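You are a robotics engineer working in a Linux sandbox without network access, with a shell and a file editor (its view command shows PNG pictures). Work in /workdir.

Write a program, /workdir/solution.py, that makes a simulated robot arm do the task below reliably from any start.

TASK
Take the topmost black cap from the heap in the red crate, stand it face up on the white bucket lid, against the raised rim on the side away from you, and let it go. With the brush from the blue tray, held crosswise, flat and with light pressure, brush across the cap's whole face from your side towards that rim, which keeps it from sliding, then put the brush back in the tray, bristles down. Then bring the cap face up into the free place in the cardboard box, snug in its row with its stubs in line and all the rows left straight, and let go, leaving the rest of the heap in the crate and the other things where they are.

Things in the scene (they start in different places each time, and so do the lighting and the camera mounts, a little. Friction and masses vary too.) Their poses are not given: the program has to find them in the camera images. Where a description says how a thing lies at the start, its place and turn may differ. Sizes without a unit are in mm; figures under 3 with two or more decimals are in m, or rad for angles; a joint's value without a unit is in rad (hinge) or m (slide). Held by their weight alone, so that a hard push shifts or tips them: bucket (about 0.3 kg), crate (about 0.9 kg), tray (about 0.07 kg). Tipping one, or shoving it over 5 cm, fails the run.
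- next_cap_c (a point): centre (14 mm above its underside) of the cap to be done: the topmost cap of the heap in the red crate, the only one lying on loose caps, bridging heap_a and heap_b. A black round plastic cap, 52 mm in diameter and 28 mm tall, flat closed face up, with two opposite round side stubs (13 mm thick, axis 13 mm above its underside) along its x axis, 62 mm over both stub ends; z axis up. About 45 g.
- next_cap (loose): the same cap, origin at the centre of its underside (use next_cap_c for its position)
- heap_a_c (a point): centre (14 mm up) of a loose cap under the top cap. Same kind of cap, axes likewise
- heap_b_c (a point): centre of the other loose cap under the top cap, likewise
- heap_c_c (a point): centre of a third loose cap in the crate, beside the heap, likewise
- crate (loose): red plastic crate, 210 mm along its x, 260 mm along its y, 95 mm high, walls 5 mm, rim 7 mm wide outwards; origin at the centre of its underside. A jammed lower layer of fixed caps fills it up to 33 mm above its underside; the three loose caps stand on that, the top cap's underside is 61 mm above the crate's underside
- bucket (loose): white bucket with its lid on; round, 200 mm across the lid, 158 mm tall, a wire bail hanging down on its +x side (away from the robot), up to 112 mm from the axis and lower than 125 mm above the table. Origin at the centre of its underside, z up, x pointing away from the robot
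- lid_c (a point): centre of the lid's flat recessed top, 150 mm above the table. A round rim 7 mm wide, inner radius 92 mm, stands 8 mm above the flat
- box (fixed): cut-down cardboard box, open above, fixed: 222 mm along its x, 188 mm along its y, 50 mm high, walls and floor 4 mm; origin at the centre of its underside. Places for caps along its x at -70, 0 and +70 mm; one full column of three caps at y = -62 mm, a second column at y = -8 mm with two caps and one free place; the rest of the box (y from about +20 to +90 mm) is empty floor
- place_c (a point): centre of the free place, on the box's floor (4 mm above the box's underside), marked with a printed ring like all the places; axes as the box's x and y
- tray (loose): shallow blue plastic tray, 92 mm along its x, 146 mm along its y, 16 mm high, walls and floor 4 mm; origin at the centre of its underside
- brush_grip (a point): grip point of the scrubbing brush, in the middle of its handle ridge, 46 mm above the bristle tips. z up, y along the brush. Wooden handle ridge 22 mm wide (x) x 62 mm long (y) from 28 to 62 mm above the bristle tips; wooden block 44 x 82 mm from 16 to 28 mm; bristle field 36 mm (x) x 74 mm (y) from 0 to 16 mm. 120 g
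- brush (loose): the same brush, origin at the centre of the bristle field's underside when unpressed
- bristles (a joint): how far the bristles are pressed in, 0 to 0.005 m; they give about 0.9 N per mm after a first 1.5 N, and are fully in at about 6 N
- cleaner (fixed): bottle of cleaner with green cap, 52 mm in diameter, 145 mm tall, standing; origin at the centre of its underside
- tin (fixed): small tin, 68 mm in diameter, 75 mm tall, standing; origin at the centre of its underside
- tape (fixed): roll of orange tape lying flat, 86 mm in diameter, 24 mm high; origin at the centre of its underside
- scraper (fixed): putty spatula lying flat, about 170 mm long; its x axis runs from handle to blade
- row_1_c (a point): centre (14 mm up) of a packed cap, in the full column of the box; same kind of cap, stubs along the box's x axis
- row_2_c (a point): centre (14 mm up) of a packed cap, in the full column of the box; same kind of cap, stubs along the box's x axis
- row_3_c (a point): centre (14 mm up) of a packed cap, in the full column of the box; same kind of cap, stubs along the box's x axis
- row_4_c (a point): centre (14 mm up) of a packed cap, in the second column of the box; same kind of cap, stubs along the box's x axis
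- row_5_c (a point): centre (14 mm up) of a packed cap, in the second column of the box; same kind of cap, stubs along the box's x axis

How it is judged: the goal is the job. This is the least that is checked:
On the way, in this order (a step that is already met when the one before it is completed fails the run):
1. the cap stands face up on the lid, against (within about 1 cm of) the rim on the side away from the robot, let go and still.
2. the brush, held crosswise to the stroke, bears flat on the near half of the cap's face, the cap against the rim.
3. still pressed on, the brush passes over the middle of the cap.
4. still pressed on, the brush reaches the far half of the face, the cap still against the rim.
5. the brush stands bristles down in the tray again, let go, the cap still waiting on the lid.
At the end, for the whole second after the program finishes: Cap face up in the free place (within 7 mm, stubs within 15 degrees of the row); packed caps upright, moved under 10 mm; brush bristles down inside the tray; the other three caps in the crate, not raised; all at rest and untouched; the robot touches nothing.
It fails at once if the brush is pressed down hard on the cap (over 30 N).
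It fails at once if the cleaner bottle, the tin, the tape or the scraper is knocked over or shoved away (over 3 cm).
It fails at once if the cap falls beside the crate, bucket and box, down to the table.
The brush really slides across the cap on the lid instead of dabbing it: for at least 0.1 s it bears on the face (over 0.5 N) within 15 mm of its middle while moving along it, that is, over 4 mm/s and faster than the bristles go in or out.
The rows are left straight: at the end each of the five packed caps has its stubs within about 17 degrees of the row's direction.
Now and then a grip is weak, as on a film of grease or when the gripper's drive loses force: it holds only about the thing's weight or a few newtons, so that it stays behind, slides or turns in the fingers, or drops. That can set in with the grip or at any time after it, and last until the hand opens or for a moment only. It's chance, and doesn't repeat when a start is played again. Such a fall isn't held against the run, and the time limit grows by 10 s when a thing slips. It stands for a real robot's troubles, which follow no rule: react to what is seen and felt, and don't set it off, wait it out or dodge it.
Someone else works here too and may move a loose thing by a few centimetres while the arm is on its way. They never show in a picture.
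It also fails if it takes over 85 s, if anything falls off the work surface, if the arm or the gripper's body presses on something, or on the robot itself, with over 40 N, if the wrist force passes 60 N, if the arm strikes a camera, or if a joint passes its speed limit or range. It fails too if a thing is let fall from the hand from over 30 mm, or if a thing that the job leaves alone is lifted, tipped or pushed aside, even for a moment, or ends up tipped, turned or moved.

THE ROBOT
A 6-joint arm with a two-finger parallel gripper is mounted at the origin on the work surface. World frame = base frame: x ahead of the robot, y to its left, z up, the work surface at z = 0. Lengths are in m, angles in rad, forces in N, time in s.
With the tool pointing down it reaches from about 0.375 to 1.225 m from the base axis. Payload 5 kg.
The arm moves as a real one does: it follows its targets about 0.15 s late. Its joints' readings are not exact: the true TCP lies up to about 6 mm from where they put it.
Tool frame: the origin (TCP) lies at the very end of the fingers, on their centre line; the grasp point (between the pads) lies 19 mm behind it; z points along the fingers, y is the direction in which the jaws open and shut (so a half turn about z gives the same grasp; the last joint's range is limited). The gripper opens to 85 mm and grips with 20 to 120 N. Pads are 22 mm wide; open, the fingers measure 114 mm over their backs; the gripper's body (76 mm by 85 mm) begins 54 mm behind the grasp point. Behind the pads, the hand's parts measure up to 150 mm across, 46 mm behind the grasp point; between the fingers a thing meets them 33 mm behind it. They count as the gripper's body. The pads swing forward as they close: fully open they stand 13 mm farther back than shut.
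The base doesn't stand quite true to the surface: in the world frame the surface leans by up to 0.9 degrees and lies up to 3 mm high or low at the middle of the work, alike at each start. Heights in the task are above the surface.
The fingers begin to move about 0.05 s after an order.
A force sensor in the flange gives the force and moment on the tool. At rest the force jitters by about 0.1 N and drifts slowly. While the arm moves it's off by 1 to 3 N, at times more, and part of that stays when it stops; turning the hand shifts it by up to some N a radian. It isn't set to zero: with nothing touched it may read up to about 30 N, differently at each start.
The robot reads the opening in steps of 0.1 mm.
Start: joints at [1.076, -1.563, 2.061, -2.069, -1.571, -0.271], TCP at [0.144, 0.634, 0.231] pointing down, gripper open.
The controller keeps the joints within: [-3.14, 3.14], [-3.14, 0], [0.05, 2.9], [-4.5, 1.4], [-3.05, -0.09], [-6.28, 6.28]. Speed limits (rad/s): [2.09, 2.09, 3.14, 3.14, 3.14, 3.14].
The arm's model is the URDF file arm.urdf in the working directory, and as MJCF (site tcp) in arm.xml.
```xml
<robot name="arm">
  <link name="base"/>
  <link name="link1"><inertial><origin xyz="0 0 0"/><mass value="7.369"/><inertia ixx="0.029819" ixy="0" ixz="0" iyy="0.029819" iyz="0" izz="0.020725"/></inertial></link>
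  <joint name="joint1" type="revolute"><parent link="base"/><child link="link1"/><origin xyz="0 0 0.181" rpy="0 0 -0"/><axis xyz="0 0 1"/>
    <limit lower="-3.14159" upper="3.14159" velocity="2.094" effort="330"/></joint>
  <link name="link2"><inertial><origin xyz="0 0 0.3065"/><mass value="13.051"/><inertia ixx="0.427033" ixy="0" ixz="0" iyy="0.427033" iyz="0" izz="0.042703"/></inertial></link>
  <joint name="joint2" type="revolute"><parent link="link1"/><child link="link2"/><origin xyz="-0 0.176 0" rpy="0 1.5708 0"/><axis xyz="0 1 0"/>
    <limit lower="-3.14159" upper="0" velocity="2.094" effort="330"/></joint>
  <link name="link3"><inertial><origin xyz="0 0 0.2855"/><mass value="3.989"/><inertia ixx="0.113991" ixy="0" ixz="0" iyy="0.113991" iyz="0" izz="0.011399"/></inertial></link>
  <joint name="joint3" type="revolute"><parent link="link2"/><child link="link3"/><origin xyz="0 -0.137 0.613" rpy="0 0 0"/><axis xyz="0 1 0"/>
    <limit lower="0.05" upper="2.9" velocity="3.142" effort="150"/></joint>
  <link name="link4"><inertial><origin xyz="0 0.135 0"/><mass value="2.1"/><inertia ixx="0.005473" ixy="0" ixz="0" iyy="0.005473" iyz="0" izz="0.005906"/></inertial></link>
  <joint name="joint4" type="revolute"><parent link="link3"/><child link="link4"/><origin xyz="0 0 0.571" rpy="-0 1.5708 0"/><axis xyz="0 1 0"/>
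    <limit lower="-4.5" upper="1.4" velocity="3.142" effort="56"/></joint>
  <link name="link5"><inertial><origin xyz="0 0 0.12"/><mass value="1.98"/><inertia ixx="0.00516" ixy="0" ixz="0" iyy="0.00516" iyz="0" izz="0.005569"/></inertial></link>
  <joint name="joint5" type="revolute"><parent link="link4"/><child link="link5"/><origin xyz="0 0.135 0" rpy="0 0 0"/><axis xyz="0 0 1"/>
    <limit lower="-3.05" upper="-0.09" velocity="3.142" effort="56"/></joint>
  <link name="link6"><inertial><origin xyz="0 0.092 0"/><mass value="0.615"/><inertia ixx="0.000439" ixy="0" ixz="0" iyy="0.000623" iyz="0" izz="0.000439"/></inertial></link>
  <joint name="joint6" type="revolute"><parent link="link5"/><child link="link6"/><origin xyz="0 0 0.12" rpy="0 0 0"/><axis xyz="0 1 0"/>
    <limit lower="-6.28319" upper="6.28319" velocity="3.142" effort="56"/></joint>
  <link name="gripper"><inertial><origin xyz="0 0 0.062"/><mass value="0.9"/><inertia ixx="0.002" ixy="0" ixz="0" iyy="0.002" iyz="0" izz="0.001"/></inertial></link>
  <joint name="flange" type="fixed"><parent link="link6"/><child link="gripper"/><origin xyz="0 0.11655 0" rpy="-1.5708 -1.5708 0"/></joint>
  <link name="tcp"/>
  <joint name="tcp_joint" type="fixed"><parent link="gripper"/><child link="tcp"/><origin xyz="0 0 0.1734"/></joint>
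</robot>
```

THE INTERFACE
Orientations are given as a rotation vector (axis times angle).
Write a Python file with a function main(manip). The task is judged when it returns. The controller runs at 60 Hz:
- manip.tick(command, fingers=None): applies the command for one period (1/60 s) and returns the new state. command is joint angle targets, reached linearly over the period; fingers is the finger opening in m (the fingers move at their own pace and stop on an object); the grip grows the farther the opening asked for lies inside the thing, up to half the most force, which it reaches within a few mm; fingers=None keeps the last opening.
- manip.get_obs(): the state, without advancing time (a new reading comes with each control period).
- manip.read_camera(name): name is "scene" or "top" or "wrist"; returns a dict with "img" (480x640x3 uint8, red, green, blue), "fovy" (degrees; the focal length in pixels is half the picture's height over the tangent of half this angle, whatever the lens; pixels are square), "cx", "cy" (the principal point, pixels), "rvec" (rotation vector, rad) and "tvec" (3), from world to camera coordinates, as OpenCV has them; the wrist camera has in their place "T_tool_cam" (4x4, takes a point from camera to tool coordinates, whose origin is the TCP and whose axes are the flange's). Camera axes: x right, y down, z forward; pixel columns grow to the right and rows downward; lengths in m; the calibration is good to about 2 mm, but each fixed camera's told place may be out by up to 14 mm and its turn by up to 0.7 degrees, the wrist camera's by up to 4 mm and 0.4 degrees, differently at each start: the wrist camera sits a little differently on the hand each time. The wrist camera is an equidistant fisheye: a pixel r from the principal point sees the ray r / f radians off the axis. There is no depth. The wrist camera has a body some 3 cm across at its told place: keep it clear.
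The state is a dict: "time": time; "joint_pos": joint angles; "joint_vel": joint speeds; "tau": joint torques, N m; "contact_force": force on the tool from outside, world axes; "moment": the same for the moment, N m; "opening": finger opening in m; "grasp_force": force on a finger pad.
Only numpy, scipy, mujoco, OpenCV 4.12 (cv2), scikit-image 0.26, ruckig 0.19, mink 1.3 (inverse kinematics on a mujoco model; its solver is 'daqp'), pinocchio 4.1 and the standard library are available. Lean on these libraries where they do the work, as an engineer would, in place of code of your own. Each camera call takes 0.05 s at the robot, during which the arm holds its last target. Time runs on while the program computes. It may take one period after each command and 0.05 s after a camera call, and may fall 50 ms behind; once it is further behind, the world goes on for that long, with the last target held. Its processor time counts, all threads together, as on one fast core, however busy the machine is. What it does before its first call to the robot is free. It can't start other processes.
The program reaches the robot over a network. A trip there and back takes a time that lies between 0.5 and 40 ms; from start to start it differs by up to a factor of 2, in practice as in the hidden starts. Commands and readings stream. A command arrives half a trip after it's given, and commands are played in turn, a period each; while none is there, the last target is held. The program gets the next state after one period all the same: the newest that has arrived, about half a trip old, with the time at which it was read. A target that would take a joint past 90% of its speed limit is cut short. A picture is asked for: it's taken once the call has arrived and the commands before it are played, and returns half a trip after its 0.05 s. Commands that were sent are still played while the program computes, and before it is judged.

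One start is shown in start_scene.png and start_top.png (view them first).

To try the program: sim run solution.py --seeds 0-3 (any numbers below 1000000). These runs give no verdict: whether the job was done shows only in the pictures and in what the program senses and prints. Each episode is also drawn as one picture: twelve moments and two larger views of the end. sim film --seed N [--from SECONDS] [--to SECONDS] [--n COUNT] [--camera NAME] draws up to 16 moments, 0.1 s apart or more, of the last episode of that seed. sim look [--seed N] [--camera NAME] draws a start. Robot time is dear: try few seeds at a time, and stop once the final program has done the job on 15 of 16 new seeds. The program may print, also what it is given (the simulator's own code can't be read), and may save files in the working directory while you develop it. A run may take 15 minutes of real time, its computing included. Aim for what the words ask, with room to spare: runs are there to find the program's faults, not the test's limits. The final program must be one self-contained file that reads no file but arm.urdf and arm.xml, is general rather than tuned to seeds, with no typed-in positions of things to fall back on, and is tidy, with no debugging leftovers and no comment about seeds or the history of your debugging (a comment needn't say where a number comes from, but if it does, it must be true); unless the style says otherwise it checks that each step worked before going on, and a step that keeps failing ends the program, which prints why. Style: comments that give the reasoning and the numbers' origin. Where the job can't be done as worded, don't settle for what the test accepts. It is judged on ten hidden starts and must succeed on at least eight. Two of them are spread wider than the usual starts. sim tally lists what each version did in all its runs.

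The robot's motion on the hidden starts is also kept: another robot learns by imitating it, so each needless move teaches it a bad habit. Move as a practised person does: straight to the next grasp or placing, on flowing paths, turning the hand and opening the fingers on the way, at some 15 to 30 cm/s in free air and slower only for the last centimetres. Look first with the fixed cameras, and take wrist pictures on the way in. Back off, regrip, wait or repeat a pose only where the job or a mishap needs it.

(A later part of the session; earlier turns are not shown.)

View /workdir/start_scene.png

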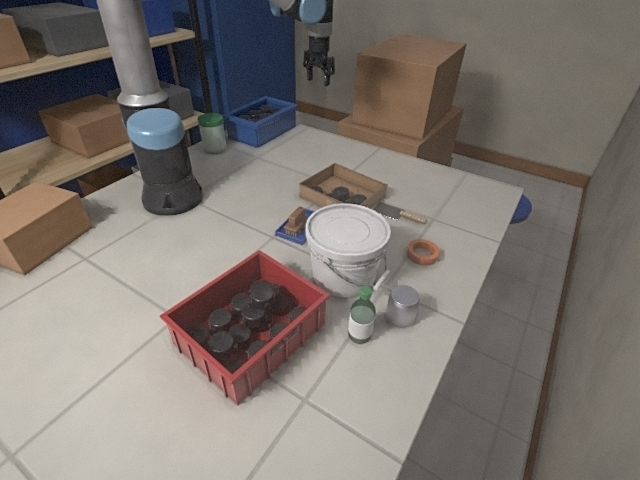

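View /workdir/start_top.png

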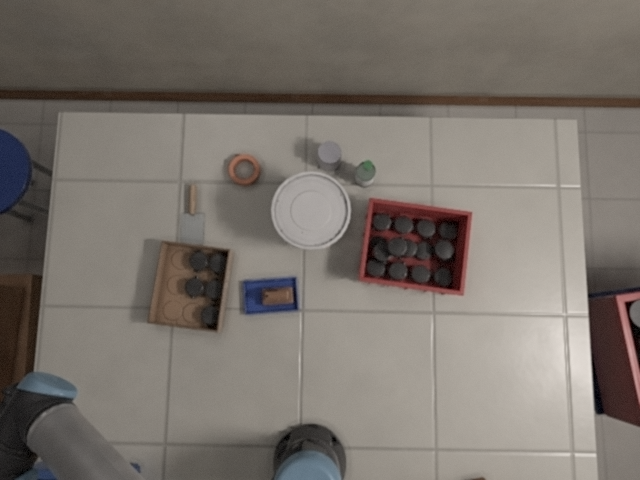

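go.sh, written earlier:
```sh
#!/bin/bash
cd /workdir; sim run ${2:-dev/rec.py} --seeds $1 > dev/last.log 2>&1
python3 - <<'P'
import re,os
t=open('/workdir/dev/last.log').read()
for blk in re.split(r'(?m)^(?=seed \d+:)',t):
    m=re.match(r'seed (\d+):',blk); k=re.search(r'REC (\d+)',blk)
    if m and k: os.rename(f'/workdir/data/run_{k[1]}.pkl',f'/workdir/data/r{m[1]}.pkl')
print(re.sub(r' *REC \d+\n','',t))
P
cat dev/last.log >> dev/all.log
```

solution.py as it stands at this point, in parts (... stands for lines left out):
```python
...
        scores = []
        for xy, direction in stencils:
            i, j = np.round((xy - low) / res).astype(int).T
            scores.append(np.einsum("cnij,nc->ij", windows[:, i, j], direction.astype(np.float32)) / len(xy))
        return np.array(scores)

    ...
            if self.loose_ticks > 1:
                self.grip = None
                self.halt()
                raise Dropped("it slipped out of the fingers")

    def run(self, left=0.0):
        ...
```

```bash
cd /workdir; cp solution.py dev/v1.py; cat > solution.py <<'E'
"""Take the top cap off the heap, brush it on the bucket lid, and pack it in the box.

The fixed cameras give every thing's place to 2 or 3 cm. Each grasp or placing is then one flowing
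move during which two wrist pictures steer the hand. All measuring is done by matching edge models of
the things to the pictures. The wrist camera rides on the hand, so the error of the joint readings
drops out near the goal. The last millimetres of height are felt with the force sensor.

A pose is (x, y, z, yaw, pitch, roll). The hand's pose is the TCP's with z turned up: x points to the
wrist camera, the jaws move along y. Sizes come from the task text unless called measured, which means
measured in wrist pictures or sensor readings from this robot.
"""
import cv2
import numpy as np
import pinocchio as pin
import ruckig
from numpy.lib.stride_tricks import sliding_window_view

cv2.setNumThreads(1)

MM = 1e-3
DT = 1 / 60
UP = np.array([0, 0, 1.0, 0, 0, 0])

CAP_R, CAP_H = 26 * MM, 28 * MM
LID_Z, RIM_Z, RIM_R = 150 * MM, 158 * MM, 92 * MM
LAYER_Z, HEAP_Z = 33 * MM, 61 * MM
FLOOR = 4 * MM
PLACES_X, ROW_Y, FULL_ROW_Y = np.array([-70, 0, 70]) * MM, -8 * MM, -62 * MM

FAST, NEAR, CREEP, STROKE = 0.28, 0.09, 0.011, 0.045
TURN_RATE = 1.3
PRESS = 2.8
TRIES = 4


class Mishap(Exception):
    """A step did not work; it may be tried again."""


class GiveUp(Exception):
    """The job cannot be finished."""


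# ---------------------------------------------------------------- poses

def pose(x=0.0, y=0.0, z=0.0, yaw=0.0, pitch=0.0, roll=0.0):
    return np.array([x, y, z, yaw, pitch, roll], float)


def turn(p):
    return pin.rpy.rpyToMatrix(p[5], p[4], p[3])


def from_matrix(R, t):
    return np.r_[t, pin.rpy.matrixToRpy(R)[::-1]]


def place(points, p):
    return points @ turn(p).T + p[:3]


def compose(a, b):
    return from_matrix(turn(a) @ turn(b), place(b[:3], a))


def inverse(p):
    return from_matrix(turn(p).T, -p[:3] @ turn(p))


def relative(frame, p):
    return compose(inverse(frame), p)


def at_height(p, z):
    return np.r_[p[:2], z, p[3:]]


def tilt(p):
    return np.arccos(np.clip(turn(p)[2, 2], -1, 1))


def apart(a, b):
    return np.linalg.norm(a[:2] - b[:2])


def wrap(angle, period=2 * np.pi):
    return (angle + period / 2) % period - period / 2


# ---------------------------------------------------------------- edge models

def circle(r, z, n, y=0.0):
    a = (np.arange(n) + 0.5) * 2 * np.pi / n
    return np.c_[r * np.cos(a), y + r * np.sin(a), np.full(n, z), -np.sin(a), np.cos(a), np.zeros(n)]


def line(a, b, n):
    a, b = np.array(a, float), np.array(b, float)
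    u = (np.arange(n)[:, None] + 0.5) / n
    return np.c_[a + u * (b - a), np.tile((b - a) / np.linalg.norm(b - a), (n, 1))]


def rectangle(sx, sy, z, step):
    x, y, u, v = sx / 2, sy / 2, sx / 2 - 3, sy / 2 - 3
    nx, ny = round(sx / step), round(sy / step)
    return np.vstack([line((x, -v, z), (x, v, z), ny), line((u, y, z), (-u, y, z), nx),
                      line((-x, v, z), (-x, -v, z), ny), line((-u, -y, z), (u, -y, z), nx)])


def clockwise(edges):
    return edges * [1, 1, 1, -1, -1, -1]


def model(*parts):
    return np.vstack(parts) * [MM, MM, MM, 1, 1, 1]


def block(xs, ys, zs):
    return np.array([(x, y, z) for x in xs for y in ys for z in zs]) * MM


def onto(eye, points, z):
    return eye + (points - eye) * ((z - eye[2]) / (points[..., 2:] - eye[2]))


def silhouette(eye, drawn, hiding, step):
    edges = model(*(rectangle(*slab, step) for slab in drawn))
    keep = np.ones(len(edges), bool)
    for sx, sy, z in drawn + hiding:
        keep &= (np.abs(onto(eye, edges[:, :3], z * MM)[:, :2]) > np.array([sx, sy]) * MM / 2 - 1e-6).any(1)
    return edges[keep]


CRATE = model(rectangle(222, 272, 95, 8), rectangle(201, 251, 95, 8))
BOX = model(rectangle(222, 188, 50, 7), rectangle(214, 180, 50, 7))
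LID = model(circle(99.3, 158, 96), clockwise(circle(92.3, 158, 96)))
CAP_TOP = model(circle(23.1, 28, 48), circle(24.8, 25.5, 48))
CAP_DIMPLES = model(circle(3.2, 28, 12, y=18.3), circle(3.2, 28, 12, y=-18.3))
CAP_BELOW = model(circle(25, 0, 48), *(line(a, b, 4) for s in (1, -1) for a, b in (
    ((s * 26.5, 6.2, 13), (s * 30.5, 6.2, 13)), ((s * 26.5, -6.2, 13), (s * 30.5, -6.2, 13)))))
BRUSH_HOLE = model(clockwise(circle(4, 62, 20, y=23.7)))
PADS = model(*(line(a, b, n) for s in (1, -1) for a, b, n in (
    ((8, s * 42.7, 13), (-8, s * 42.7, 13), 14), ((-10.5, s * 42.7, 17), (-10.5, s * 42.7, 29), 10),
    ((10.5, s * 43.7, 13), (10.5, s * 47.7, 13), 10), ((10.5, s * 49.9, 16), (10.5, s * 49.9, 23), 6))))


def cap_edges(view, p):
    eye = place(view.eye, inverse(p))
    shows = np.linalg.norm(onto(eye, CAP_BELOW[:, :3], 26 * MM)[:, :2], axis=1) > 26 * MM
    return np.vstack([CAP_TOP, CAP_DIMPLES, CAP_BELOW[shows]])


def brush_edges(view, p):
    return silhouette(place(view.eye, inverse(p)), [(43.6, 81.4, 24), (43.6, 81.4, 20)],
                      [(36, 74, 0), (24, 64, 40), (24, 64, 50), (24, 64, 60)], 3)


def tray_edges(view, p):
    return silhouette(place(view.eye, inverse(p)), [(92, 146, 15), (92, 146, 1)], [], 4)


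def pad_setback(opening):
    def swing(o):
        return 57 * MM - np.sqrt((57 * MM) ** 2 - (o / 2 - 5 * MM) ** 2)
    return 13 * MM * swing(opening) / swing(85 * MM)


def hand_body(opening):
    h, tip = opening / 2 / MM, pad_setback(opening) / MM
    parts = [block((19, -40), (-25, 25), (70, 130))]
    for s in (1, -1):
        parts += [block((-12, 12), (s * (h - 1), s * (h + 9)), (tip - 1, tip + 38)),
                  block((-9, 9), (s * h, s * (h + 16)), (tip + 11, tip + 40)),
                  np.vstack([block((-15, 15), (s * (h + 2), s * (h + 45)), (tip + 42,)),
                             block((-20, 20), (s * 8, s * 80), (110,))])]
    return parts


# ---------------------------------------------------------------- vision

class View:
    def __init__(self, shot, R, t, fisheye):
        self.rgb = cv2.GaussianBlur(shot["img"].astype(np.float32), (3, 3), 0.75)
        self.grey = cv2.cvtColor(self.rgb, cv2.COLOR_RGB2GRAY)
        self.warmth = self.rgb[..., 0] - self.rgb[..., 2]
        self.f = 240 / np.tan(np.radians(shot["fovy"] / 2))
        self.centre = np.array([shot["cx"], shot["cy"]])
        self.R, self.t, self.fisheye = R, t, fisheye
        self.eye = -R.T @ t
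        self.free = np.zeros((480, 640), np.uint8)
        self.free[4:-4, 4:-4] = 1

    @classmethod
    def fixed(cls, shot):
        return cls(shot, cv2.Rodrigues(shot["rvec"])[0], shot["tvec"], False)

    @classmethod
    def wrist(cls, shot, hand, mount):
        camera = compose(hand, mount)
        view = cls(shot, turn(camera).T, -camera[:3] @ turn(camera), True)
        view.hand = hand
        return view

    def project(self, points):
        p = points @ self.R.T + self.t
        if not self.fisheye:
            return self.centre + self.f * p[..., :2] / p[..., 2:]
        r = np.hypot(p[..., 0], p[..., 1]) + 1e-9
        return self.centre + p[..., :2] * (self.f * np.arctan2(r, p[..., 2]) / r)[..., None]

    def hide(self, parts, p):
        for points in parts:
            cv2.fillConvexPoly(self.free, cv2.convexHull(self.project(place(points, p)).astype(np.int32)), 0)

    def sample(self, image, points):
        return cv2.remap(image, self.project(points).astype(np.float32)[None], None, cv2.INTER_LINEAR)[0]

    def flatten(self, image, corner, shape, res):
        i, j = (np.indices((shape[0] // 4 + 3, shape[1] // 4 + 3)) - 1) * 4 + 1.5
        uv = self.project(corner + np.stack([i, j, 0 * i], -1) * res).astype(np.float32)
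        uv = cv2.resize(uv, None, fx=4, fy=4)[4:4 + shape[0], 4:4 + shape[1]]
        return cv2.remap(image, uv, None, cv2.INTER_LINEAR), cv2.remap(self.free, uv, None, cv2.INTER_NEAREST)

    def edge_field(self, image, corner, shape, res, contrast):
        flat, free = self.flatten(image, corner, shape, res)
        gx, gy = cv2.Sobel(flat, -1, 0, 1, scale=1 / 8), cv2.Sobel(flat, -1, 1, 0, scale=1 / 8)
        a, b = gx * gx - gy * gy, 2 * gx * gy
        if flat.ndim == 3:
            a, b = (cv2.cvtColor(c, cv2.COLOR_RGB2GRAY) for c in (a, b))
        a, b = (cv2.GaussianBlur(c * free, (3, 3), 0.9) for c in (a, b))
        return np.array([a, b]) / (cv2.magnitude(a, b) + contrast ** 2)

    def stencils(self, edges, poses, z):
        R, t = np.array([turn(p).T for p in poses]), np.array(poses)[:, None, :3]
        a = onto(self.eye, edges[:, :3] @ R + t, z)
        along = onto(self.eye, (edges[:, :3] + 1e-4 * edges[:, 3:]) @ R + t, z) - a
        angle = 2 * np.arctan2(along[..., 1], along[..., 0])
        return a[..., :2], -np.stack([np.cos(angle), np.sin(angle)], -1).astype(np.float32)

    def score_map(self, image, edges, guess, reach, res, yaws=(0,), contrast=3.0):
        z, n = guess[2] + edges[:, 2].max(), round(reach / res)
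        xy, direction = self.stencils(edges, [guess + pose(yaw=a) for a in yaws], z)
        low = xy.min((0, 1))
        cells = np.round((xy - low) / res).astype(int)
        field = self.edge_field(image, np.r_[low - n * res, z], tuple(cells.max((0, 1)) + 2 * n + 1), res, contrast)
        windows = sliding_window_view(field, (2 * n + 1, 2 * n + 1), (1, 2))
        return np.array([np.einsum("cnij,nc->ij", windows[:, c[:, 0], c[:, 1]], d)
                         for c, d in zip(cells, direction)]) / len(edges)

    def scan(self, image, edges, guess, reach, res, yaws=(0,), contrast=3.0):
        return best_of(self.score_map(image, edges, guess, reach, res, yaws, contrast), guess, res, yaws)

    def rate(self, image, edges, poses, res, contrast):
        z = poses[0][2] + edges[:, 2].max()
        xy, direction = self.stencils(edges, poses, z)
        low = xy.min((0, 1)) - 3 * res
        uv = ((xy - low) / res).astype(np.float32)
        field = self.edge_field(image, np.r_[low, z], tuple(uv.max((0, 1)).astype(int) + 4), res, contrast)
        found = cv2.remap(cv2.merge(field), uv[..., ::-1].copy(), None, cv2.INTER_LINEAR)
        return (found * direction).sum(2).mean(1)

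    def fit(self, image, edges, guess, sigma, spans, signed=False):
        p, free = guess.copy(), np.flatnonzero(sigma)
        edges = edges[self.sample(self.free, place(edges[:, :3], p)) > 0]
        if len(edges) < 15:
            return p, 0.0
        for span in spans:
            uv = self.project(place(edges[:, :3], p))
            t = self.project(place(edges[:, :3] + 1e-4 * edges[:, 3:], p)) - uv
            normal = np.c_[-t[:, 1], t[:, 0]] / np.linalg.norm(t, axis=1)[:, None]
            s = np.arange(-span - 1, span + 1.01, 0.5)
            rays = (uv[:, None] + s[:, None] * normal[:, None]).astype(np.float32)
            profile = cv2.remap(image, rays, None, cv2.INTER_LINEAR, borderMode=cv2.BORDER_REPLICATE)
            slope = (profile[:, :-2] - profile[:, 2:]).reshape(len(uv), len(s) - 2, -1)
            slope = np.maximum(slope[..., 0], 0) if signed else np.sqrt((slope ** 2).mean(2))
            s = s[1:-1]
            i = 1 + np.argmax((slope * np.exp(-0.5 * (s / span) ** 2))[:, 1:-1], 1)
            a, b, c = (slope[np.arange(len(i)), i + k] for k in (-1, 0, 1))
            offset = s[i] + 0.5 * np.clip(0.5 * (c - a) / np.maximum(2 * b - a - c, 1e-6), -1, 1)
            J = np.stack([((self.project(place(edges[:, :3], p + 1e-5 * np.eye(6)[k])) - uv) * normal).sum(1)
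                          for k in free], 1) * 1e5
            step, prior = np.zeros(len(free)), sigma[free] ** -2
            for _ in range(4):
                w = b ** 2 / (b ** 2 + 16) / (1 + ((offset - J @ step) / (span / 4)) ** 2)
                step = np.linalg.solve(J.T @ (J * w[:, None]) + np.diag(prior),
                                       J.T @ (w * offset) + prior * (guess - p)[free])
            p[free] += step
        return p, np.mean((np.abs(offset - J @ step) < 1.2) & (b > 2))


def best_of(scores, guess, res, yaws=(0,)):
    k, i, j = np.unravel_index(np.argmax(scores), scores.shape)
    n = scores.shape[1] // 2
    return guess + pose((i - n) * res, (j - n) * res, 0, yaws[k]), scores.max()


def spread(limit, step):
    return np.arange(-limit, limit + step / 2, step)


def locate_rim(view, edges, guess, reach):
    p, _ = view.scan(view.rgb, edges, guess, reach, 3 * MM, spread(0.1, 0.05))
    return view.fit(view.rgb, edges, p, pose(0.02, 0.02, 4 * MM * view.fisheye, 0.1), (4, 4, 3, 2, 2))


def locate_lid(view, guess, reach):
    p, _ = view.scan(view.grey, LID, guess, reach, max(2.5 * MM, reach / 90))
    return view.fit(view.grey, LID, p, pose(0.02, 0.02, 4 * MM * view.fisheye), (8, 6, 4, 3, 2), signed=True)


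def locate_tray(view, guess, reach, height_sigma):
    p, _ = view.scan(view.warmth, tray_edges(view, guess), guess, reach, 2.5 * MM, spread(0.24, 0.08), contrast=5)
    for spans in ((6, 4), (3, 2)):
        p, quality = view.fit(-view.warmth, tray_edges(view, p), p, pose(0.02, 0.02, height_sigma, 0.1), spans, True)
    return p, quality


def locate_brush(view, guess, reach, swing=0.3):
    p, _ = view.scan(view.warmth, brush_edges(view, guess), guess, reach, 2 * MM, spread(swing, 0.1), contrast=5)
    for spans in ((6, 4), (3, 2)):
        p, quality = view.fit(view.warmth, brush_edges(view, p), p, pose(0.02, 0.02, 0, 0.2), spans, signed=True)
    return p, quality


def locate_cap(view, guess, reach):
    p, score = view.scan(view.rgb, CAP_TOP, guess, reach, 1 * MM, contrast=2)
    poses = [compose(p, pose(x, y, 0, yaw)) for yaw in np.radians(np.arange(0, 180, 4))
             for x, y in np.array([(0, 0), (1, 0), (-1, 0), (0, 1), (0, -1)]) * 0.8 * MM]
    edges = np.vstack([CAP_TOP[::2], CAP_DIMPLES, CAP_BELOW[48:]])
    p = poses[np.argmax(view.rate(view.grey, edges, poses, 0.5 * MM, 1.5))]
    p, _ = view.fit(view.rgb, cap_edges(view, p), p, pose(0.01, 0.01, 0, 0.05), (2, 2, 2))
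    return p, score


AREA_CORNER, AREA_SIZE = np.array([0.24, -0.68]), np.array([0.72, 1.36])


def colour_blob(top, z, size, hues, saturation):
    res = 4 * MM
    flat, _ = top.flatten(top.rgb, np.r_[AREA_CORNER, z], tuple((AREA_SIZE / res).astype(int)), res)
    hsv = cv2.cvtColor(flat / np.median(flat[::4, ::4], (0, 1)), cv2.COLOR_RGB2HSV)
    mask = ((hsv[..., 0] - hues[0]) % 360 < hues[1] - hues[0]) & (hsv[..., 1] > saturation)
    mask = cv2.morphologyEx(mask.astype(np.uint8), cv2.MORPH_CLOSE, np.ones((3, 3)))
    rects = [cv2.minAreaRect(c) for c in cv2.findContours(mask, cv2.RETR_EXTERNAL, cv2.CHAIN_APPROX_SIMPLE)[0]]
    if not rects:
        raise GiveUp("a container is missing from the top picture")
    (j, i), sides, angle = min(rects, key=lambda r: np.abs(np.sort(r[1]) * res - np.sort(size)).sum())
    yaw = -np.radians(angle) + (np.pi / 2 if (sides[1] > sides[0]) != (size[0] > size[1]) else 0)
    return pose(*(AREA_CORNER + np.array([i, j]) * res), 0, wrap(yaw, np.pi))


def free_place(view, box):
    spots = model(circle(6, 32, 6), circle(14, 32, 12))[:, :3]
    return max(PLACES_X, key=lambda x: view.sample(view.warmth, place(spots + [x, ROW_Y, 0], box)).mean())


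def heap_scores(view, crate):
    return view.score_map(view.rgb, CAP_TOP, pose(*crate[:2], crate[2] + HEAP_Z), 100 * MM, 2 * MM)


# ---------------------------------------------------------------- the two things that are handled

class Cap:
    name, width, open_to = "cap", 2 * CAP_R, 70 * MM
    body = [model(circle(30, 0, 12), circle(28, 29, 12))[:, :3]]
    pose = None

    @staticmethod
    def in_hand(view, held):
        poses = [compose(view.hand, held + pose(x, 0, z)) for z in np.arange(0, -13, -1.5) * MM
                 for x in spread(2 * MM, 1 * MM)]
        p = poses[np.argmax(view.rate(view.grey, cap_edges(view, poses[0]), poses, 0.4 * MM, 1.5))]
        return view.fit(view.grey, cap_edges(view, p), p, pose(2 * MM, 2 * MM, 2 * MM, 0.03, 0.03, 0.03), (4, 3, 2))


class Brush:
    name, width, open_to = "brush", 22 * MM, 46 * MM
    body = [block((-24, 24), (-43, 43), (0, 29)), block((-12, 12), (-32, 32), (28, 63))]
    pose = None

    @staticmethod
    def in_hand(view, held):
        p = compose(view.hand, held)
        hole = BRUSH_HOLE if held[3] < 0 else BRUSH_HOLE * [-1, -1, 1, -1, -1, 1]
        edges = np.vstack([brush_edges(view, p), hole])
        return view.fit(view.warmth, edges, p, pose(1 * MM, 1 * MM, 10 * MM, 0.01, 0, 0.1), (12, 8, 4, 3, 2), True)


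# ---------------------------------------------------------------- motion

class Leg:
    def __init__(self, delta, start, speed, ramp=0.3, bow=0.0):
        self.delta, self.start, self.bow = delta, start, bow
        self.length = max(np.linalg.norm(delta[:3]), np.abs(delta[3:]).max() * speed / TURN_RATE, 1e-6)
        goal = ruckig.InputParameter(1)
        goal.target_position = [self.length]
        goal.max_velocity, goal.max_acceleration, goal.max_jerk = [speed], [speed / ramp], [2 * speed / ramp ** 2]
        self.profile = ruckig.Trajectory(1)
        ruckig.Ruckig(1).calculate(goal, self.profile)
        self.end = start + self.profile.duration

    def at(self, t):
        u = self.profile.at_time(min(max(t - self.start, 0), self.profile.duration))[0][0] / self.length
        return self.delta * u + self.bow * 4 * u * (1 - u)


class Arm:
    FLIP = np.diag([1.0, -1, -1])

    def __init__(self, manip):
        self.manip = manip
        self.model = pin.buildModelFromUrdf("arm.urdf")
        self.data, self.tcp = self.model.createData(), self.model.getFrameId("tcp")
        self.state = manip.get_obs()
        self.q = np.array(self.state["joint_pos"])
        self.origin = self.forward(self.q)
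        self.legs, self.clock, self.hurry = [], 0.0, 0
        self.fingers, self.gripping = None, False
        self.forces = [self.state["contact_force"]] * 30
        self.mount = None

    def forward(self, q):
        pin.framesForwardKinematics(self.model, self.data, q)
        frame = self.data.oMf[self.tcp]
        return from_matrix(frame.rotation @ self.FLIP, frame.translation)

    def solve(self, p):
        goal, q = pin.SE3(turn(p) @ self.FLIP, p[:3]), self.q.copy()
        for _ in range(10):
            pin.framesForwardKinematics(self.model, self.data, q)
            error = pin.log6(self.data.oMf[self.tcp].actInv(goal)).vector
            if np.abs(error).max() < 1e-6:
                break
            q += np.linalg.solve(pin.computeFrameJacobian(self.model, self.data, q, self.tcp), error)
        if (q < self.model.lowerPositionLimit + 0.03).any() or (q > self.model.upperPositionLimit - 0.03).any():
            raise GiveUp("the goal is out of the arm's reach")
        return q

    @property
    def actual(self):
        return self.forward(self.state["joint_pos"])

    @property
    def target(self):
        return self.origin + sum(leg.at(self.clock) for leg in self.legs)

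    @property
    def goal(self):
        return self.origin + sum(leg.delta for leg in self.legs)

    @property
    def end(self):
        return max([leg.end for leg in self.legs], default=self.clock)

    def force(self):
        return np.mean(self.forces[-3:], 0)

    def force_at_rest(self):
        return np.median(self.forces[-22:-6], 0)

    def towards(self, goal):
        delta = goal - self.goal
        delta[3] = wrap(delta[3])
        return delta

    def add(self, leg):
        self.legs.append(leg)
        return leg

    def move(self, goal, speed=FAST, overlap=0.45, **shape):
        return self.add(Leg(self.towards(goal), max(self.end - overlap, self.clock), speed, **shape))

    def steer(self, goal):
        delta = self.towards(goal)
        self.add(Leg(delta, self.clock, np.clip(np.linalg.norm(delta[:3]) / 0.25, 1 * MM, 0.15), ramp=0.2))

    def cancel(self, leg):
        if leg in self.legs:
            self.legs.remove(leg)
            self.origin = self.origin + leg.at(self.clock)

    def tick(self, pace=1.0):
        if self.hurry:
            pace, self.hurry = pace * 1.7, self.hurry - 1
        self.clock += DT * pace
        for leg in [leg for leg in self.legs if leg.end <= self.clock]:
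            self.cancel(leg)
        self.q = self.solve(self.target)
        self.state = self.manip.tick(self.q, self.fingers)
        self.forces.append(self.state["contact_force"])

    def step(self):
        self.tick()
        if self.gripping and self.state["opening"] < self.fingers + 3 * MM:
            self.gripping = False
            self.halt()
            raise Mishap("it slipped out of the fingers")

    def run_to(self, t, guarded=False):
        while self.clock < t:
            self.step()
            if guarded and np.linalg.norm(self.force() - self.force_at_rest()) > 8:
                self.back_off()
                raise Mishap("the hand met something on its way down")

    def halt(self):
        for pace in np.linspace(1, 0, 15):
            self.tick(pace)
        self.origin, self.legs = self.target, []

    def back_off(self):
        self.origin, self.legs = self.origin + self.towards(self.actual) + self.goal - self.origin + UP * 3 * MM, []
        self.run_to(self.move(self.goal + UP * 25 * MM, NEAR).end)

    def calibrate(self):
        shot = self.manip.read_camera("wrist")
        T = shot["T_tool_cam"]
        told = from_matrix(self.FLIP @ T[:3, :3], self.FLIP @ T[:3, 3])
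        view = View.wrist(shot, pose(), told)
        pads, quality = view.fit(view.rgb, PADS, pose(), pose(0.01, 0.01, 0.01, 0.004), (12, 10, 6, 4, 4))
        self.mount = relative(pads, told) if quality > 0.6 else told

    def look(self):
        self.hurry = 3
        while self.hurry:
            self.step()
        before = self.state
        shot = self.manip.read_camera("wrist")
        self.state = self.manip.get_obs()
        self.hurry = 3
        ahead = max(self.state["time"] - before["time"] - 0.05, 0)
        hand = self.forward(before["joint_pos"] + ahead * before["joint_vel"])
        view = View.wrist(shot, hand, self.mount)
        view.hide(hand_body(self.state["opening"]), hand)
        return view

    def close(self, width):
        self.fingers = width - 10 * MM
        for _ in range(30):
            self.step()
            if self.state["grasp_force"] > 30:
                break
        else:
            raise Mishap(f"the grip holds only {self.state['grasp_force']:.0f} N")
        if abs(self.state["opening"] - width) > 4 * MM:
            raise Mishap(f"the fingers closed to {self.state['opening'] / MM:.0f} mm, not {width / MM:.0f}")
        self.gripping = True

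    def open(self, opening):
        self.gripping, self.fingers = False, opening
        clear = min(opening - 1 * MM, self.state["opening"] + 6 * MM)
        for _ in range(30):
            self.step()
            if self.state["opening"] > clear:
                break

    def touch(self, threshold, slide):
        arrival = self.end
        creep = self.move(self.goal - UP * 16 * MM, CREEP)
        self.add(Leg(slide, arrival, 0.02, ramp=0.12))
        while self.clock < creep.end + 0.2:
            self.step()
            rest = self.force_at_rest()
            if self.force()[2] - rest[2] > (threshold if self.clock > arrival else 5):
                self.cancel(creep)
                if self.clock < arrival - 0.1:
                    self.back_off()
                    raise Mishap("it touched down too early")
                return rest
        raise Mishap("there was nothing to set it on")


# ---------------------------------------------------------------- the job

def say(*items):
    print(*(np.round(i * [1e3, 1e3, 1e3, 57.3, 57.3, 57.3], 1)[:6 if abs(i[4:]).max() > 1e-3 else 4].tolist()
            if isinstance(i, np.ndarray) else
            round(float(i), 2) if isinstance(i, (float, np.floating)) else i for i in items))


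class Job:
    def __init__(self, manip):
        self.manip, self.arm = manip, Arm(manip)
        self.cap, self.brush = Cap(), Brush()
        self.holding, self.held = None, None

    def survey(self):
        top = View.fixed(self.manip.read_camera("top"))
        self.crate, _ = locate_rim(top, CRATE, colour_blob(top, 0.095, (0.222, 0.272), (335, 370), 0.3), 15 * MM)
        self.box, _ = locate_rim(top, BOX, colour_blob(top, 0.05, (0.222, 0.188), (12, 50), 0.2), 20 * MM)
        self.place_x = free_place(top, self.box)
        self.arm.calibrate()
        self.tray, _ = locate_tray(top, colour_blob(top, 0.016, (0.092, 0.146), (200, 260), 0.3), 12 * MM, 0)
        self.brush.pose, _ = locate_brush(top, self.tray + UP * FLOOR, 36 * MM)
        self.lid, _ = locate_lid(top, pose(*AREA_CORNER + AREA_SIZE / 2), 0.3)
        scene = View.fixed(self.manip.read_camera("scene"))
        scores = heap_scores(top, self.crate) + heap_scores(scene, locate_rim(scene, CRATE, self.crate, 50 * MM)[0])
        self.cap.pose, _ = best_of(scores, pose(*self.crate[:2], HEAP_Z, self.arm.goal[3]), 2 * MM)
        self.cap.pose[3] = self.crate[3] + np.pi / 2
        say("top", self.crate, self.cap.pose, self.box, self.place_x, self.tray, self.brush.pose, self.lid)

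    # -- looking

    def look(self):
        view = self.arm.look()
        if self.holding:
            p, quality = self.holding.in_hand(view, self.held)
            held = relative(view.hand, p)
            say("  held", held - self.held, quality)
            view.hide(self.holding.body, compose(view.hand, self.held))
        return view

    def see_heap(self, view):
        crate, quality = locate_rim(view, CRATE, self.crate, 60 * MM)
        if quality < 0.6:
            return False
        guess, self.crate = compose(crate, relative(self.crate, self.cap.pose)), crate
        self.cap.pose, score = locate_cap(view, guess, 45 * MM)
        say("heap", crate, quality, self.cap.pose, score)
        return score > 0.55

    def see_lid(self, view):
        lid, quality = locate_lid(view, self.lid, 60 * MM)
        say("lid", lid, quality)
        if quality < 0.4:
            return False
        if self.holding is not self.cap:
            self.cap.pose[:2] += (lid - self.lid)[:2]
        self.lid = lid
        return True

    def see_cap_on_lid(self, view):
        if not self.see_lid(view):
            return False
        cap, score = locate_cap(view, self.cap.pose, 45 * MM)
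        say("  cap", cap - self.lid, score)
        if score > 0.5:
            self.cap.pose = cap
        return score > 0.5

    def see_tray(self, view):
        tray, quality = locate_tray(view, self.tray, 60 * MM, 0 if self.holding else 2 * MM)
        say("tray", tray, quality)
        if quality < 0.6:
            return False
        self.brush.pose, self.tray = compose(tray, relative(self.tray, self.brush.pose)), tray
        return True

    def see_brush_in_tray(self, view):
        if not self.see_tray(view):
            return False
        brush, quality = locate_brush(view, self.brush.pose, 44 * MM)
        say("  brush", brush, quality)
        if quality > 0.7:
            self.brush.pose = brush
        return quality > 0.7

    def see_box(self, view):
        box, quality = locate_rim(view, BOX, self.box, 36 * MM)
        say("box", box, quality)
        if quality > 0.6:
            self.box = box
        return quality > 0.6

    # -- moving

    def travel_height(self):
        top = self.lid[2] + RIM_Z
        if self.holding is not self.cap:
            top = max(top, self.cap.pose[2] + CAP_H)
        return top + 22 * MM - (self.held[2] if self.holding else 0)

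    def approach(self, aim, see, hover, opening=None):
        arm = self.arm

        def above():
            return compose(aim(), UP * hover)
        start, goal = arm.goal, above()
        if apart(start, goal) > 50 * MM:
            high = max(self.travel_height(), goal[2])
            if high > start[2] + 1 * MM:
                arm.move(at_height(start, high), overlap=np.inf)
            middle = (start + goal)[:2] / 2
            across = arm.move(at_height(goal, high), overlap=0.55 if high - arm.target[2] > 80 * MM else 0.35,
                              bow=pose(*middle * max(0.45 / np.linalg.norm(middle) - 1, 0)))
            if high > goal[2] + 1 * MM:
                arm.move(goal, overlap=0.5)
            arm.run_to(across.start + 0.4)
            arm.fingers = opening or arm.fingers
            arm.run_to(across.end - (0.15 if high > goal[2] + 50 * MM and not self.holding else 0.55))
            if see(self.look()):
                arm.steer(above())
        else:
            arm.fingers = opening or arm.fingers
            arm.move(goal, NEAR)
        for _ in range(3):
            arm.run_to(arm.end - 0.4)
            planned = aim()
            last = arm.move(planned, NEAR, overlap=0.4)
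            arm.run_to(last.start + 0.15)
            if see(self.look()) and apart(aim(), planned) < 8 * MM and abs(arm.towards(aim())[3]) < 0.2:
                arm.steer(aim())
                return
            arm.halt()
            arm.move(above(), NEAR)
        raise Mishap("the goal is not where it should be")

    def nearest(self, hands):
        return min(hands, key=lambda hand: abs(self.arm.towards(hand)[3]))

    def pick(self, thing, grips, see):
        arm = self.arm

        def aim():
            return self.nearest([compose(thing.pose, compose(pose(yaw=a), grip)) for grip in grips for a in (0, np.pi)])
        self.approach(aim, see, 45 * MM, thing.open_to)
        arm.run_to(arm.end + 0.05, guarded=True)
        arm.close(thing.width)
        self.holding, self.held = thing, relative(arm.goal, thing.pose)
        self.held[1] = 0

    def hands_for(self, p):
        return [compose(compose(p, pose(yaw=a)), inverse(self.held)) for a in (0, np.pi)]

    def lower(self, aim, see, hover, threshold, shy=pose()):
        self.approach(lambda: aim() + shy() + UP * 7 * MM if callable(shy) else aim() + shy + UP * 7 * MM, see, hover)
        rest = self.arm.touch(threshold, -(shy() if callable(shy) else shy))
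        say("touch", (self.arm.actual - aim())[2] / MM)
        return rest

    def let_go(self, opening, rise):
        arm = self.arm
        arm.origin[2] += arm.actual[2] - arm.goal[2]
        arm.run_to(arm.end)
        self.holding.pose, self.holding = compose(arm.goal, self.held), None
        arm.open(opening)
        leg = arm.move(arm.goal + UP * rise, FAST if rise > 80 * MM else 0.15)
        arm.run_to(leg.start + 0.25)

    # -- the steps

    @staticmethod
    def cap_grip(yaw, depth, shift=0.0):
        return compose(pose(yaw=yaw), pose(shift, 0, CAP_H - depth - pad_setback(2 * CAP_R)))

    def stand_cap(self):
        if not self.holding:
            self.pick(self.cap, [self.cap_grip(0, 16 * MM)], self.see_heap)

        def aim():
            return self.nearest(self.hands_for(self.lid + pose(RIM_R - CAP_R - 0.3 * MM, 0, LID_Z, np.pi / 2)))
        self.lower(aim, self.see_lid, 28 * MM, 2.0, pose(-3 * MM))
        self.let_go(64 * MM, 40 * MM)
        self.see_cap_on_lid(self.look())

    def brush_cap(self):
        arm = self.arm
        if not self.holding:
            self.pick(self.brush, [pose(0, 0, 38 * MM, np.pi / 2)], self.see_brush_in_tray)

        def aim():
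            return self.nearest(self.hands_for(pose(*self.cap.pose[:3]) + pose(-22 * MM, 0, CAP_H)))
        rest = self.lower(aim, lambda view: self.see_cap_on_lid(view) or True, 18 * MM, 1.0)
        stroke = arm.add(Leg(pose(43 * MM), arm.clock + 0.1, STROKE, ramp=0.2))
        loads = []
        while arm.clock < stroke.end:
            loads.append(arm.force()[2] - rest[2])
            arm.origin[2] += np.clip(3 * MM * (loads[-1] - PRESS), -CREEP, CREEP) * DT
            arm.step()
        say("load", *np.percentile(loads, [0, 10, 50, 100]))

    def return_brush(self):
        def aim():
            return self.nearest(self.hands_for(self.tray + UP * FLOOR))
        self.arm.move(self.arm.goal + UP * 22 * MM, 0.15)
        self.lower(aim, self.see_tray, 35 * MM, 1.0)
        self.let_go(44 * MM, self.cap.pose[2] + CAP_H + 30 * MM - self.arm.goal[2])
        self.see_brush_in_tray(self.look())

    def pack_cap(self):
        if not self.holding:
            sides = [s for s in (1, -1) if s * self.place_x >= 0]
            self.pick(self.cap, [self.cap_grip(-s * np.radians(43), 14 * MM, 5 * MM) for s in sides],
                      self.see_cap_on_lid)

        def aim():
            hands = self.hands_for(compose(self.box, pose(self.place_x, ROW_Y, FLOOR)))
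            return max(hands, key=lambda hand: np.sin(hand[3] - self.box[3]))
        self.lower(aim, self.see_box, 45 * MM, 2.0, compose(pose(yaw=self.box[3]), pose(0, 2 * MM)) * [1, 1, 1, 0, 0, 0])
        self.let_go(57 * MM, 70 * MM)
        self.arm.run_to(self.arm.end - 0.1)
        view = self.look()
        self.see_box(view)
        cap, score = locate_cap(view, self.cap.pose, 10 * MM)
        say("packed", relative(self.box, cap), score)
        self.arm.run_to(self.arm.end + 0.15)

    def run(self):
        self.survey()
        for step in (self.stand_cap, self.brush_cap, self.return_brush, self.pack_cap):
            step()


def main(manip):
    try:
        Job(manip).run()
    except (Mishap, GiveUp) as reason:
        print("stopped:", reason)
E
dev/go.sh 0-3
```

```text
seed 0: ran (26.28 s)
  peaks (forces smoothed over 0.04 s; joint_speed as a share of its limit): {'wrist_N': 11.78, 'joint_speed': 0.42}
  printed:
      0.0 top [564.8, -334.5, 0.0, 1.6] [588.8, -278.5, 61.0, 91.6] [566.6, 406.1, 0.0, 9.3] -0.07 [498.7, 79.7, 0.0, -5.6] [499.1, 91.6, 4.0, -10.8] [723.5, 61.9, 0.0, 0.0]
      4.2 heap [564.0, -333.1, -1.0, 2.9] 1.0 [587.0, -278.6, 60.0, -160.1] 0.87
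      5.3 heap [564.4, -332.7, -2.3, 2.2] 1.0 [586.3, -278.2, 58.7, -161.4] 0.84
      8.1   held [1.5, 0.0, 1.6, 0.5, 0.2, -0.3] 0.8
      8.1 lid [716.3, 68.7, -0.1, 0.0] 0.72
      8.5   held [1.4, -0.1, 1.6, 0.5, -0.0, 0.1] 0.72
      8.5 lid [716.7, 68.2, -0.2, 0.0] 0.72
      9.9 touch -2.57
     10.3 lid [718.3, 66.8, 0.6, 0.0] 0.62
     10.3   cap [64.7, 2.1, 146.7, -89.1] 0.72
     11.8 tray [488.9, 81.7, -1.2, -4.0] 1.0
     11.8   brush [489.4, 93.9, 2.8, -9.3] 1.0
     12.2 tray [490.9, 81.2, -2.3, -3.9] 1.0
     12.2   brush [491.4, 93.6, 1.7, -8.9] 0.97
     14.8   held [-0.2, 0.0, 1.9, -0.1, -0.0, -0.2] 1.0
     14.8 lid [717.4, 68.1, -1.6, 0.0] 0.84
     14.8   cap [65.5, 2.3, 148.8, -88.9] 0.84
     15.2   held [-0.3, -0.0, 2.4, -0.1, -0.0, -0.3] 1.0
     15.2 lid [717.6, 67.3, -0.3, 0.0] 0.83
     15.2   cap [65.8, 2.3, 147.5, -88.3] 0.45
     16.4 touch 0.25
     17.7 load 1.13 2.08 2.66 3.65
     19.1   held [-0.2, 0.0, 1.9, -0.0, -0.0, -0.2] 0.98
     19.1 tray [488.0, 80.6, -2.3, -3.8] 0.99
     19.9   held [0.2, 0.0, 3.4, -0.1, -0.0, -0.3] 0.98
     19.9 tray [490.9, 81.4, -2.3, -4.1] 1.0
     21.1 touch 0.41
     21.5 tray [491.5, 81.2, -0.5, -4.0] 1.0
     21.5   brush [491.0, 81.4, 4.0, -4.1] 0.96
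     22.7 lid [728.3, 70.0, -14.2, 0.0] 0.45
     22.7   cap [42.5, 12.0, 161.4, 7.1] 0.23
     23.0 lid [729.4, 59.3, -10.9, 0.0] 0.27
     23.8 lid [724.4, 60.9, -14.2, 0.0] 0.26
     24.6 lid [724.1, 62.1, -13.6, 0.0] 0.23
     25.0 stopped: the goal is not where it should be
seed 1: ran (30.95 s)
  peaks (forces smoothed over 0.04 s; joint_speed as a share of its limit): {'wrist_N': 35.44, 'joint_speed': 0.5}
  printed:
      0.0 top [467.8, -238.9, 0.0, 6.5] [467.8, -190.9, 61.0, 96.5] [465.1, 385.5, 0.0, 0.9] 0.07 [407.0, 127.9, 0.0, -5.5] [411.5, 140.9, 4.0, -6.1] [683.4, -27.6, 0.0, 0.0]
      3.7 heap [481.9, -259.8, -1.3, 6.9] 0.73 [483.7, -212.2, 59.7, -175.7] 0.76
      5.1 heap [482.2, -261.9, -0.6, 7.3] 1.0 [482.7, -211.2, 60.4, -175.9] 0.84
      7.5   held [1.5, 0.0, 1.1, 0.1, -0.1, -0.4] 0.77
      7.5 lid [698.2, -45.3, -2.3, 0.0] 0.81
      7.9   held [1.2, 0.0, 0.7, -0.3, -0.3, -0.5] 0.84
      7.9 lid [699.6, -44.8, 0.8, 0.0] 0.62
      9.3 touch -2.0
      9.7 lid [701.0, -46.2, -1.9, 0.0] 0.6
      9.7   cap [64.7, 0.5, 150.8, -90.3] 0.7
     11.6 tray [419.2, 109.6, 0.0, -4.8] 1.0
     11.6   brush [424.6, 123.5, 4.0, -5.1] 1.0
     12.0 tray [419.3, 109.3, -0.8, -4.8] 1.0
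     12.0   brush [424.6, 123.2, 3.2, -4.9] 0.94
     14.9   held [-0.0, -0.2, -0.3, -0.1, -0.0, 0.1] 0.66
     14.9 lid [703.9, -45.2, -0.7, 0.0] 0.88
     14.9   cap [64.7, 0.4, 149.6, -89.6] 0.9
     15.3   held [0.0, 0.0, 0.9, -0.2, -0.0, 0.4] 0.66
     15.3 lid [701.2, -45.3, -0.4, 0.0] 0.73
     15.3   cap [64.6, 0.5, 149.3, -89.8] 0.47
     16.4 touch -0.18
     17.8 load 1.24 2.18 2.72 3.69
     19.4   held [-0.1, -0.2, 0.4, -0.1, -0.0, 0.2] 0.66
     19.4 tray [418.7, 109.3, -0.8, -4.7] 0.97
     20.2   held [0.3, -0.1, 4.0, -0.1, -0.0, 2.4] 0.66
     20.2 tray [419.0, 109.3, -0.8, -4.8] 1.0
     21.4 touch 0.15
     21.9 tray [419.0, 108.9, -0.6, -4.8] 0.97
     21.9   brush [418.7, 108.8, 3.5, -5.2] 0.87
     23.4 lid [700.9, -44.4, -0.6, 0.0] 0.7
     23.4   cap [65.0, 0.1, 149.4, -88.6] 0.56
     23.8 lid [700.5, -45.7, -0.8, 0.0] 0.75
     23.8   cap [64.6, 0.6, 149.6, -89.2] 0.84
     26.7   held [0.0, 0.0, -1.6, -0.8, -0.5, 0.1] 0.63
     26.7 box [475.1, 366.2, -5.3, 1.6] 0.85
     27.4   held [-0.2, -0.3, -2.2, -0.2, -0.7, -0.2] 0.64
     27.4 box [471.4, 359.9, -3.2, 1.2] 0.63
     28.1 touch 8.56
     29.4 box [475.5, 369.2, -2.8, 1.3] 0.7
     29.4 packed [58.9, -10.9, 12.1, -17.5] 0.87
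seed 2: ran (30.17 s)
  peaks (forces smoothed over 0.04 s; joint_speed as a share of its limit): {'wrist_N': 15.23, 'joint_speed': 0.63}; upsets: ['bucket was moved 19 mm at 8.9 s']
  printed:
      0.0 top [502.8, -393.3, 0.0, -6.1] [486.8, -337.3, 61.0, 83.9] [568.6, 403.1, 0.0, -0.5] 0.0 [560.2, -114.3, 0.0, 0.6] [562.3, -117.1, 4.0, -2.7] [542.1, 91.9, 0.0, 0.0]
      4.2 heap [492.7, -392.7, 3.1, -5.1] 0.83 [478.5, -337.2, 64.1, -161.9] 0.84
      5.3 heap [494.9, -392.7, -0.5, -5.4] 1.0 [477.1, -338.6, 60.5, -163.0] 0.89
      8.2   held [0.9, 0.1, 0.4, 0.8, -0.0, -0.3] 0.66
      8.2 lid [529.2, 94.3, -0.0, 0.0] 0.83
      8.6   held [1.0, 0.1, 0.8, 0.6, 0.5, 0.0] 0.7
      8.6 lid [529.9, 94.1, -0.9, 0.0] 0.79
      9.8 touch 0.04
     10.2 lid [546.2, 83.6, -1.3, 0.0] 0.64
     10.2   cap [49.9, 10.9, 150.4, -89.2] 0.73
     11.4 tray [548.8, -113.6, -1.6, 2.2] 1.0
     11.4   brush [552.3, -116.4, 2.4, -1.6] 1.0
     11.8 tray [548.6, -113.0, -1.8, 2.2] 1.0
     11.8   brush [552.0, -116.0, 2.2, -1.0] 0.95
     14.3   held [-0.0, 0.1, 2.4, -0.1, 0.0, -0.2] 1.0
     14.3 lid [545.7, 84.3, 0.5, 0.0] 0.76
     14.3   cap [49.4, 11.5, 148.7, -89.4] 0.9
     14.7   held [0.1, -0.1, 2.5, -0.0, -0.0, -0.1] 1.0
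     14.7 lid [546.8, 86.1, -0.3, 0.0] 0.88
     14.7   cap [50.2, 11.8, 149.5, -87.7] 0.42
     15.9 touch -0.77
     17.3 load 1.02 2.13 2.56 3.59
     18.3   held [-0.1, 0.0, 2.1, -0.2, -0.0, -0.1] 1.0
     18.3 tray [550.0, -151.3, -1.8, 1.9] 0.96
     19.1   held [0.4, 0.1, 3.6, -0.2, -0.0, -0.2] 1.0
     19.1 tray [548.3, -112.9, -1.8, 2.2] 1.0
     20.2   held [0.4, 0.1, 3.4, -0.1, -0.0, -0.1] 1.0
     20.2 tray [548.7, -112.5, -1.8, 2.1] 1.0
     21.4 touch 0.06
     21.8 tray [548.7, -113.0, -1.3, 2.2] 1.0
     21.8   brush [548.6, -112.7, 2.8, 2.0] 0.88
     22.8 lid [544.8, 85.9, 0.1, 0.0] 0.73
     22.8   cap [49.7, 12.0, 149.1, -88.4] 0.83
     23.2 lid [546.5, 85.3, -0.3, 0.0] 0.78
     23.2   cap [49.3, 11.7, 149.5, -88.7] 0.9
     25.6   held [-1.7, 0.3, -0.6, 0.4, -0.3, -1.5] 0.71
     25.6 box [551.2, 401.9, 0.8, 0.0] 0.94
     26.3   held [-1.7, 0.3, -0.4, 0.2, -0.6, -1.2] 0.72
     26.3 box [551.8, 401.0, -0.7, 0.2] 1.0
     27.6 touch -0.1
     28.7 box [552.0, 400.9, 0.6, 0.2] 1.0
     28.7 packed [-0.8, -8.5, 2.6, 179.0] 0.85
seed 3: ran (29.53 s, 0.05 s of it while the program computed)
  peaks (forces smoothed over 0.04 s; joint_speed as a share of its limit): {'wrist_N': 16.15, 'joint_speed': 0.4}; upsets: ['bucket was moved 25 mm at 2.8 s']
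  printed:
      0.0 top [537.7, -317.2, 0.0, -0.3] [525.7, -267.2, 61.0, 89.7] [521.0, 273.6, 0.0, -0.5] 0.07 [447.8, -62.1, 0.0, 1.1] [447.9, -57.1, 4.0, -2.5] [650.9, 12.6, 0.0, 0.0]
      4.1 heap [540.3, -302.6, -1.6, 0.5] 0.98 [525.7, -250.8, 59.4, -110.1] 0.89
      4.5 heap [540.4, -302.5, -1.3, 0.5] 0.96 [525.9, -250.6, 59.7, -110.3] 0.9
      7.0   held [-0.8, 0.1, 0.6, -358.7, 0.6, -0.1] 0.69
      7.0 lid [636.5, 47.9, -1.0, 0.0] 0.87
      7.4   held [-1.0, -0.1, 0.2, -358.5, 0.5, 0.4] 0.78
      7.4 lid [637.6, 48.0, -0.5, 0.0] 0.81
      8.7 touch -1.2
      9.1 lid [639.9, 48.3, -0.6, 0.0] 0.71
      9.1   cap [63.9, -1.6, 148.9, -88.4] 0.68
     10.6 tray [449.5, -47.0, -0.4, 1.7] 1.0
     10.6   brush [448.2, -42.2, 3.6, -2.1] 1.0
     11.0 tray [449.9, -47.3, -0.9, 1.6] 1.0
     11.0   brush [448.8, -42.3, 3.1, -2.0] 0.96
     13.5   held [-0.6, -0.3, -1.5, -0.2, -0.0, 0.1] 0.95
     13.5 lid [638.4, 49.6, -0.9, 0.0] 0.78
     13.5   cap [64.5, -1.5, 149.2, -89.0] 0.82
     13.9   held [-0.6, -0.3, -0.5, -0.1, -0.0, -0.2] 0.98
     13.9 lid [638.9, 48.7, -0.6, 0.0] 0.87
     13.9   cap [65.2, -1.1, 148.8, 68.9] 0.47
     15.0 touch 0.41
     16.4 load 1.14 2.26 2.76 3.65
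     17.6   held [-0.6, -0.3, -1.4, -0.1, -0.0, 0.1] 0.93
     17.6 tray [448.7, -48.0, -0.9, 1.7] 1.0
     18.4   held [0.1, -0.0, 3.4, -0.1, -0.0, -0.8] 0.98
     18.4 tray [449.8, -47.3, -0.9, 1.6] 1.0
     19.6 touch -0.02
     20.1 tray [450.3, -47.4, -1.1, 1.8] 1.0
     20.1   brush [450.0, -47.4, 2.9, 1.7] 0.97
     21.2 lid [638.7, 49.1, -1.0, 0.0] 0.79
     21.2   cap [64.7, -1.2, 149.3, -88.1] 0.86
     21.6 lid [640.3, 48.7, -0.2, 0.0] 0.84
     21.6   cap [63.7, -2.0, 148.5, -88.3] 0.89
     23.9   held [0.3, 0.2, 0.5, -0.7, 1.0, 0.4] 0.67
     23.9 box [517.8, 269.6, 2.5, 0.6] 0.66
     24.6   held [0.5, 0.1, 0.3, 0.0, 1.3, 1.4] 0.75
     24.6 box [518.1, 286.3, 0.9, 0.0] 1.0
     25.5   held [0.6, -0.0, 1.1, -0.1, 1.2, 1.4] 0.71
     25.5 box [518.2, 286.2, 0.8, -0.0] 0.98
     27.0 touch -2.32
     28.0 box [514.0, 282.0, 1.1, 0.0] 0.57
     28.0 packed [70.6, -7.9, 1.7, -0.8] 0.88
seed 0 drawn, picture: /workdir/pics/film_20_0.png
seed 1 drawn, picture: /workdir/pics/film_20_1.png
seed 2 drawn, picture: /workdir/pics/film_20_2.png
seed 3 drawn, picture: /workdir/pics/film_20_3.png
4 run
```

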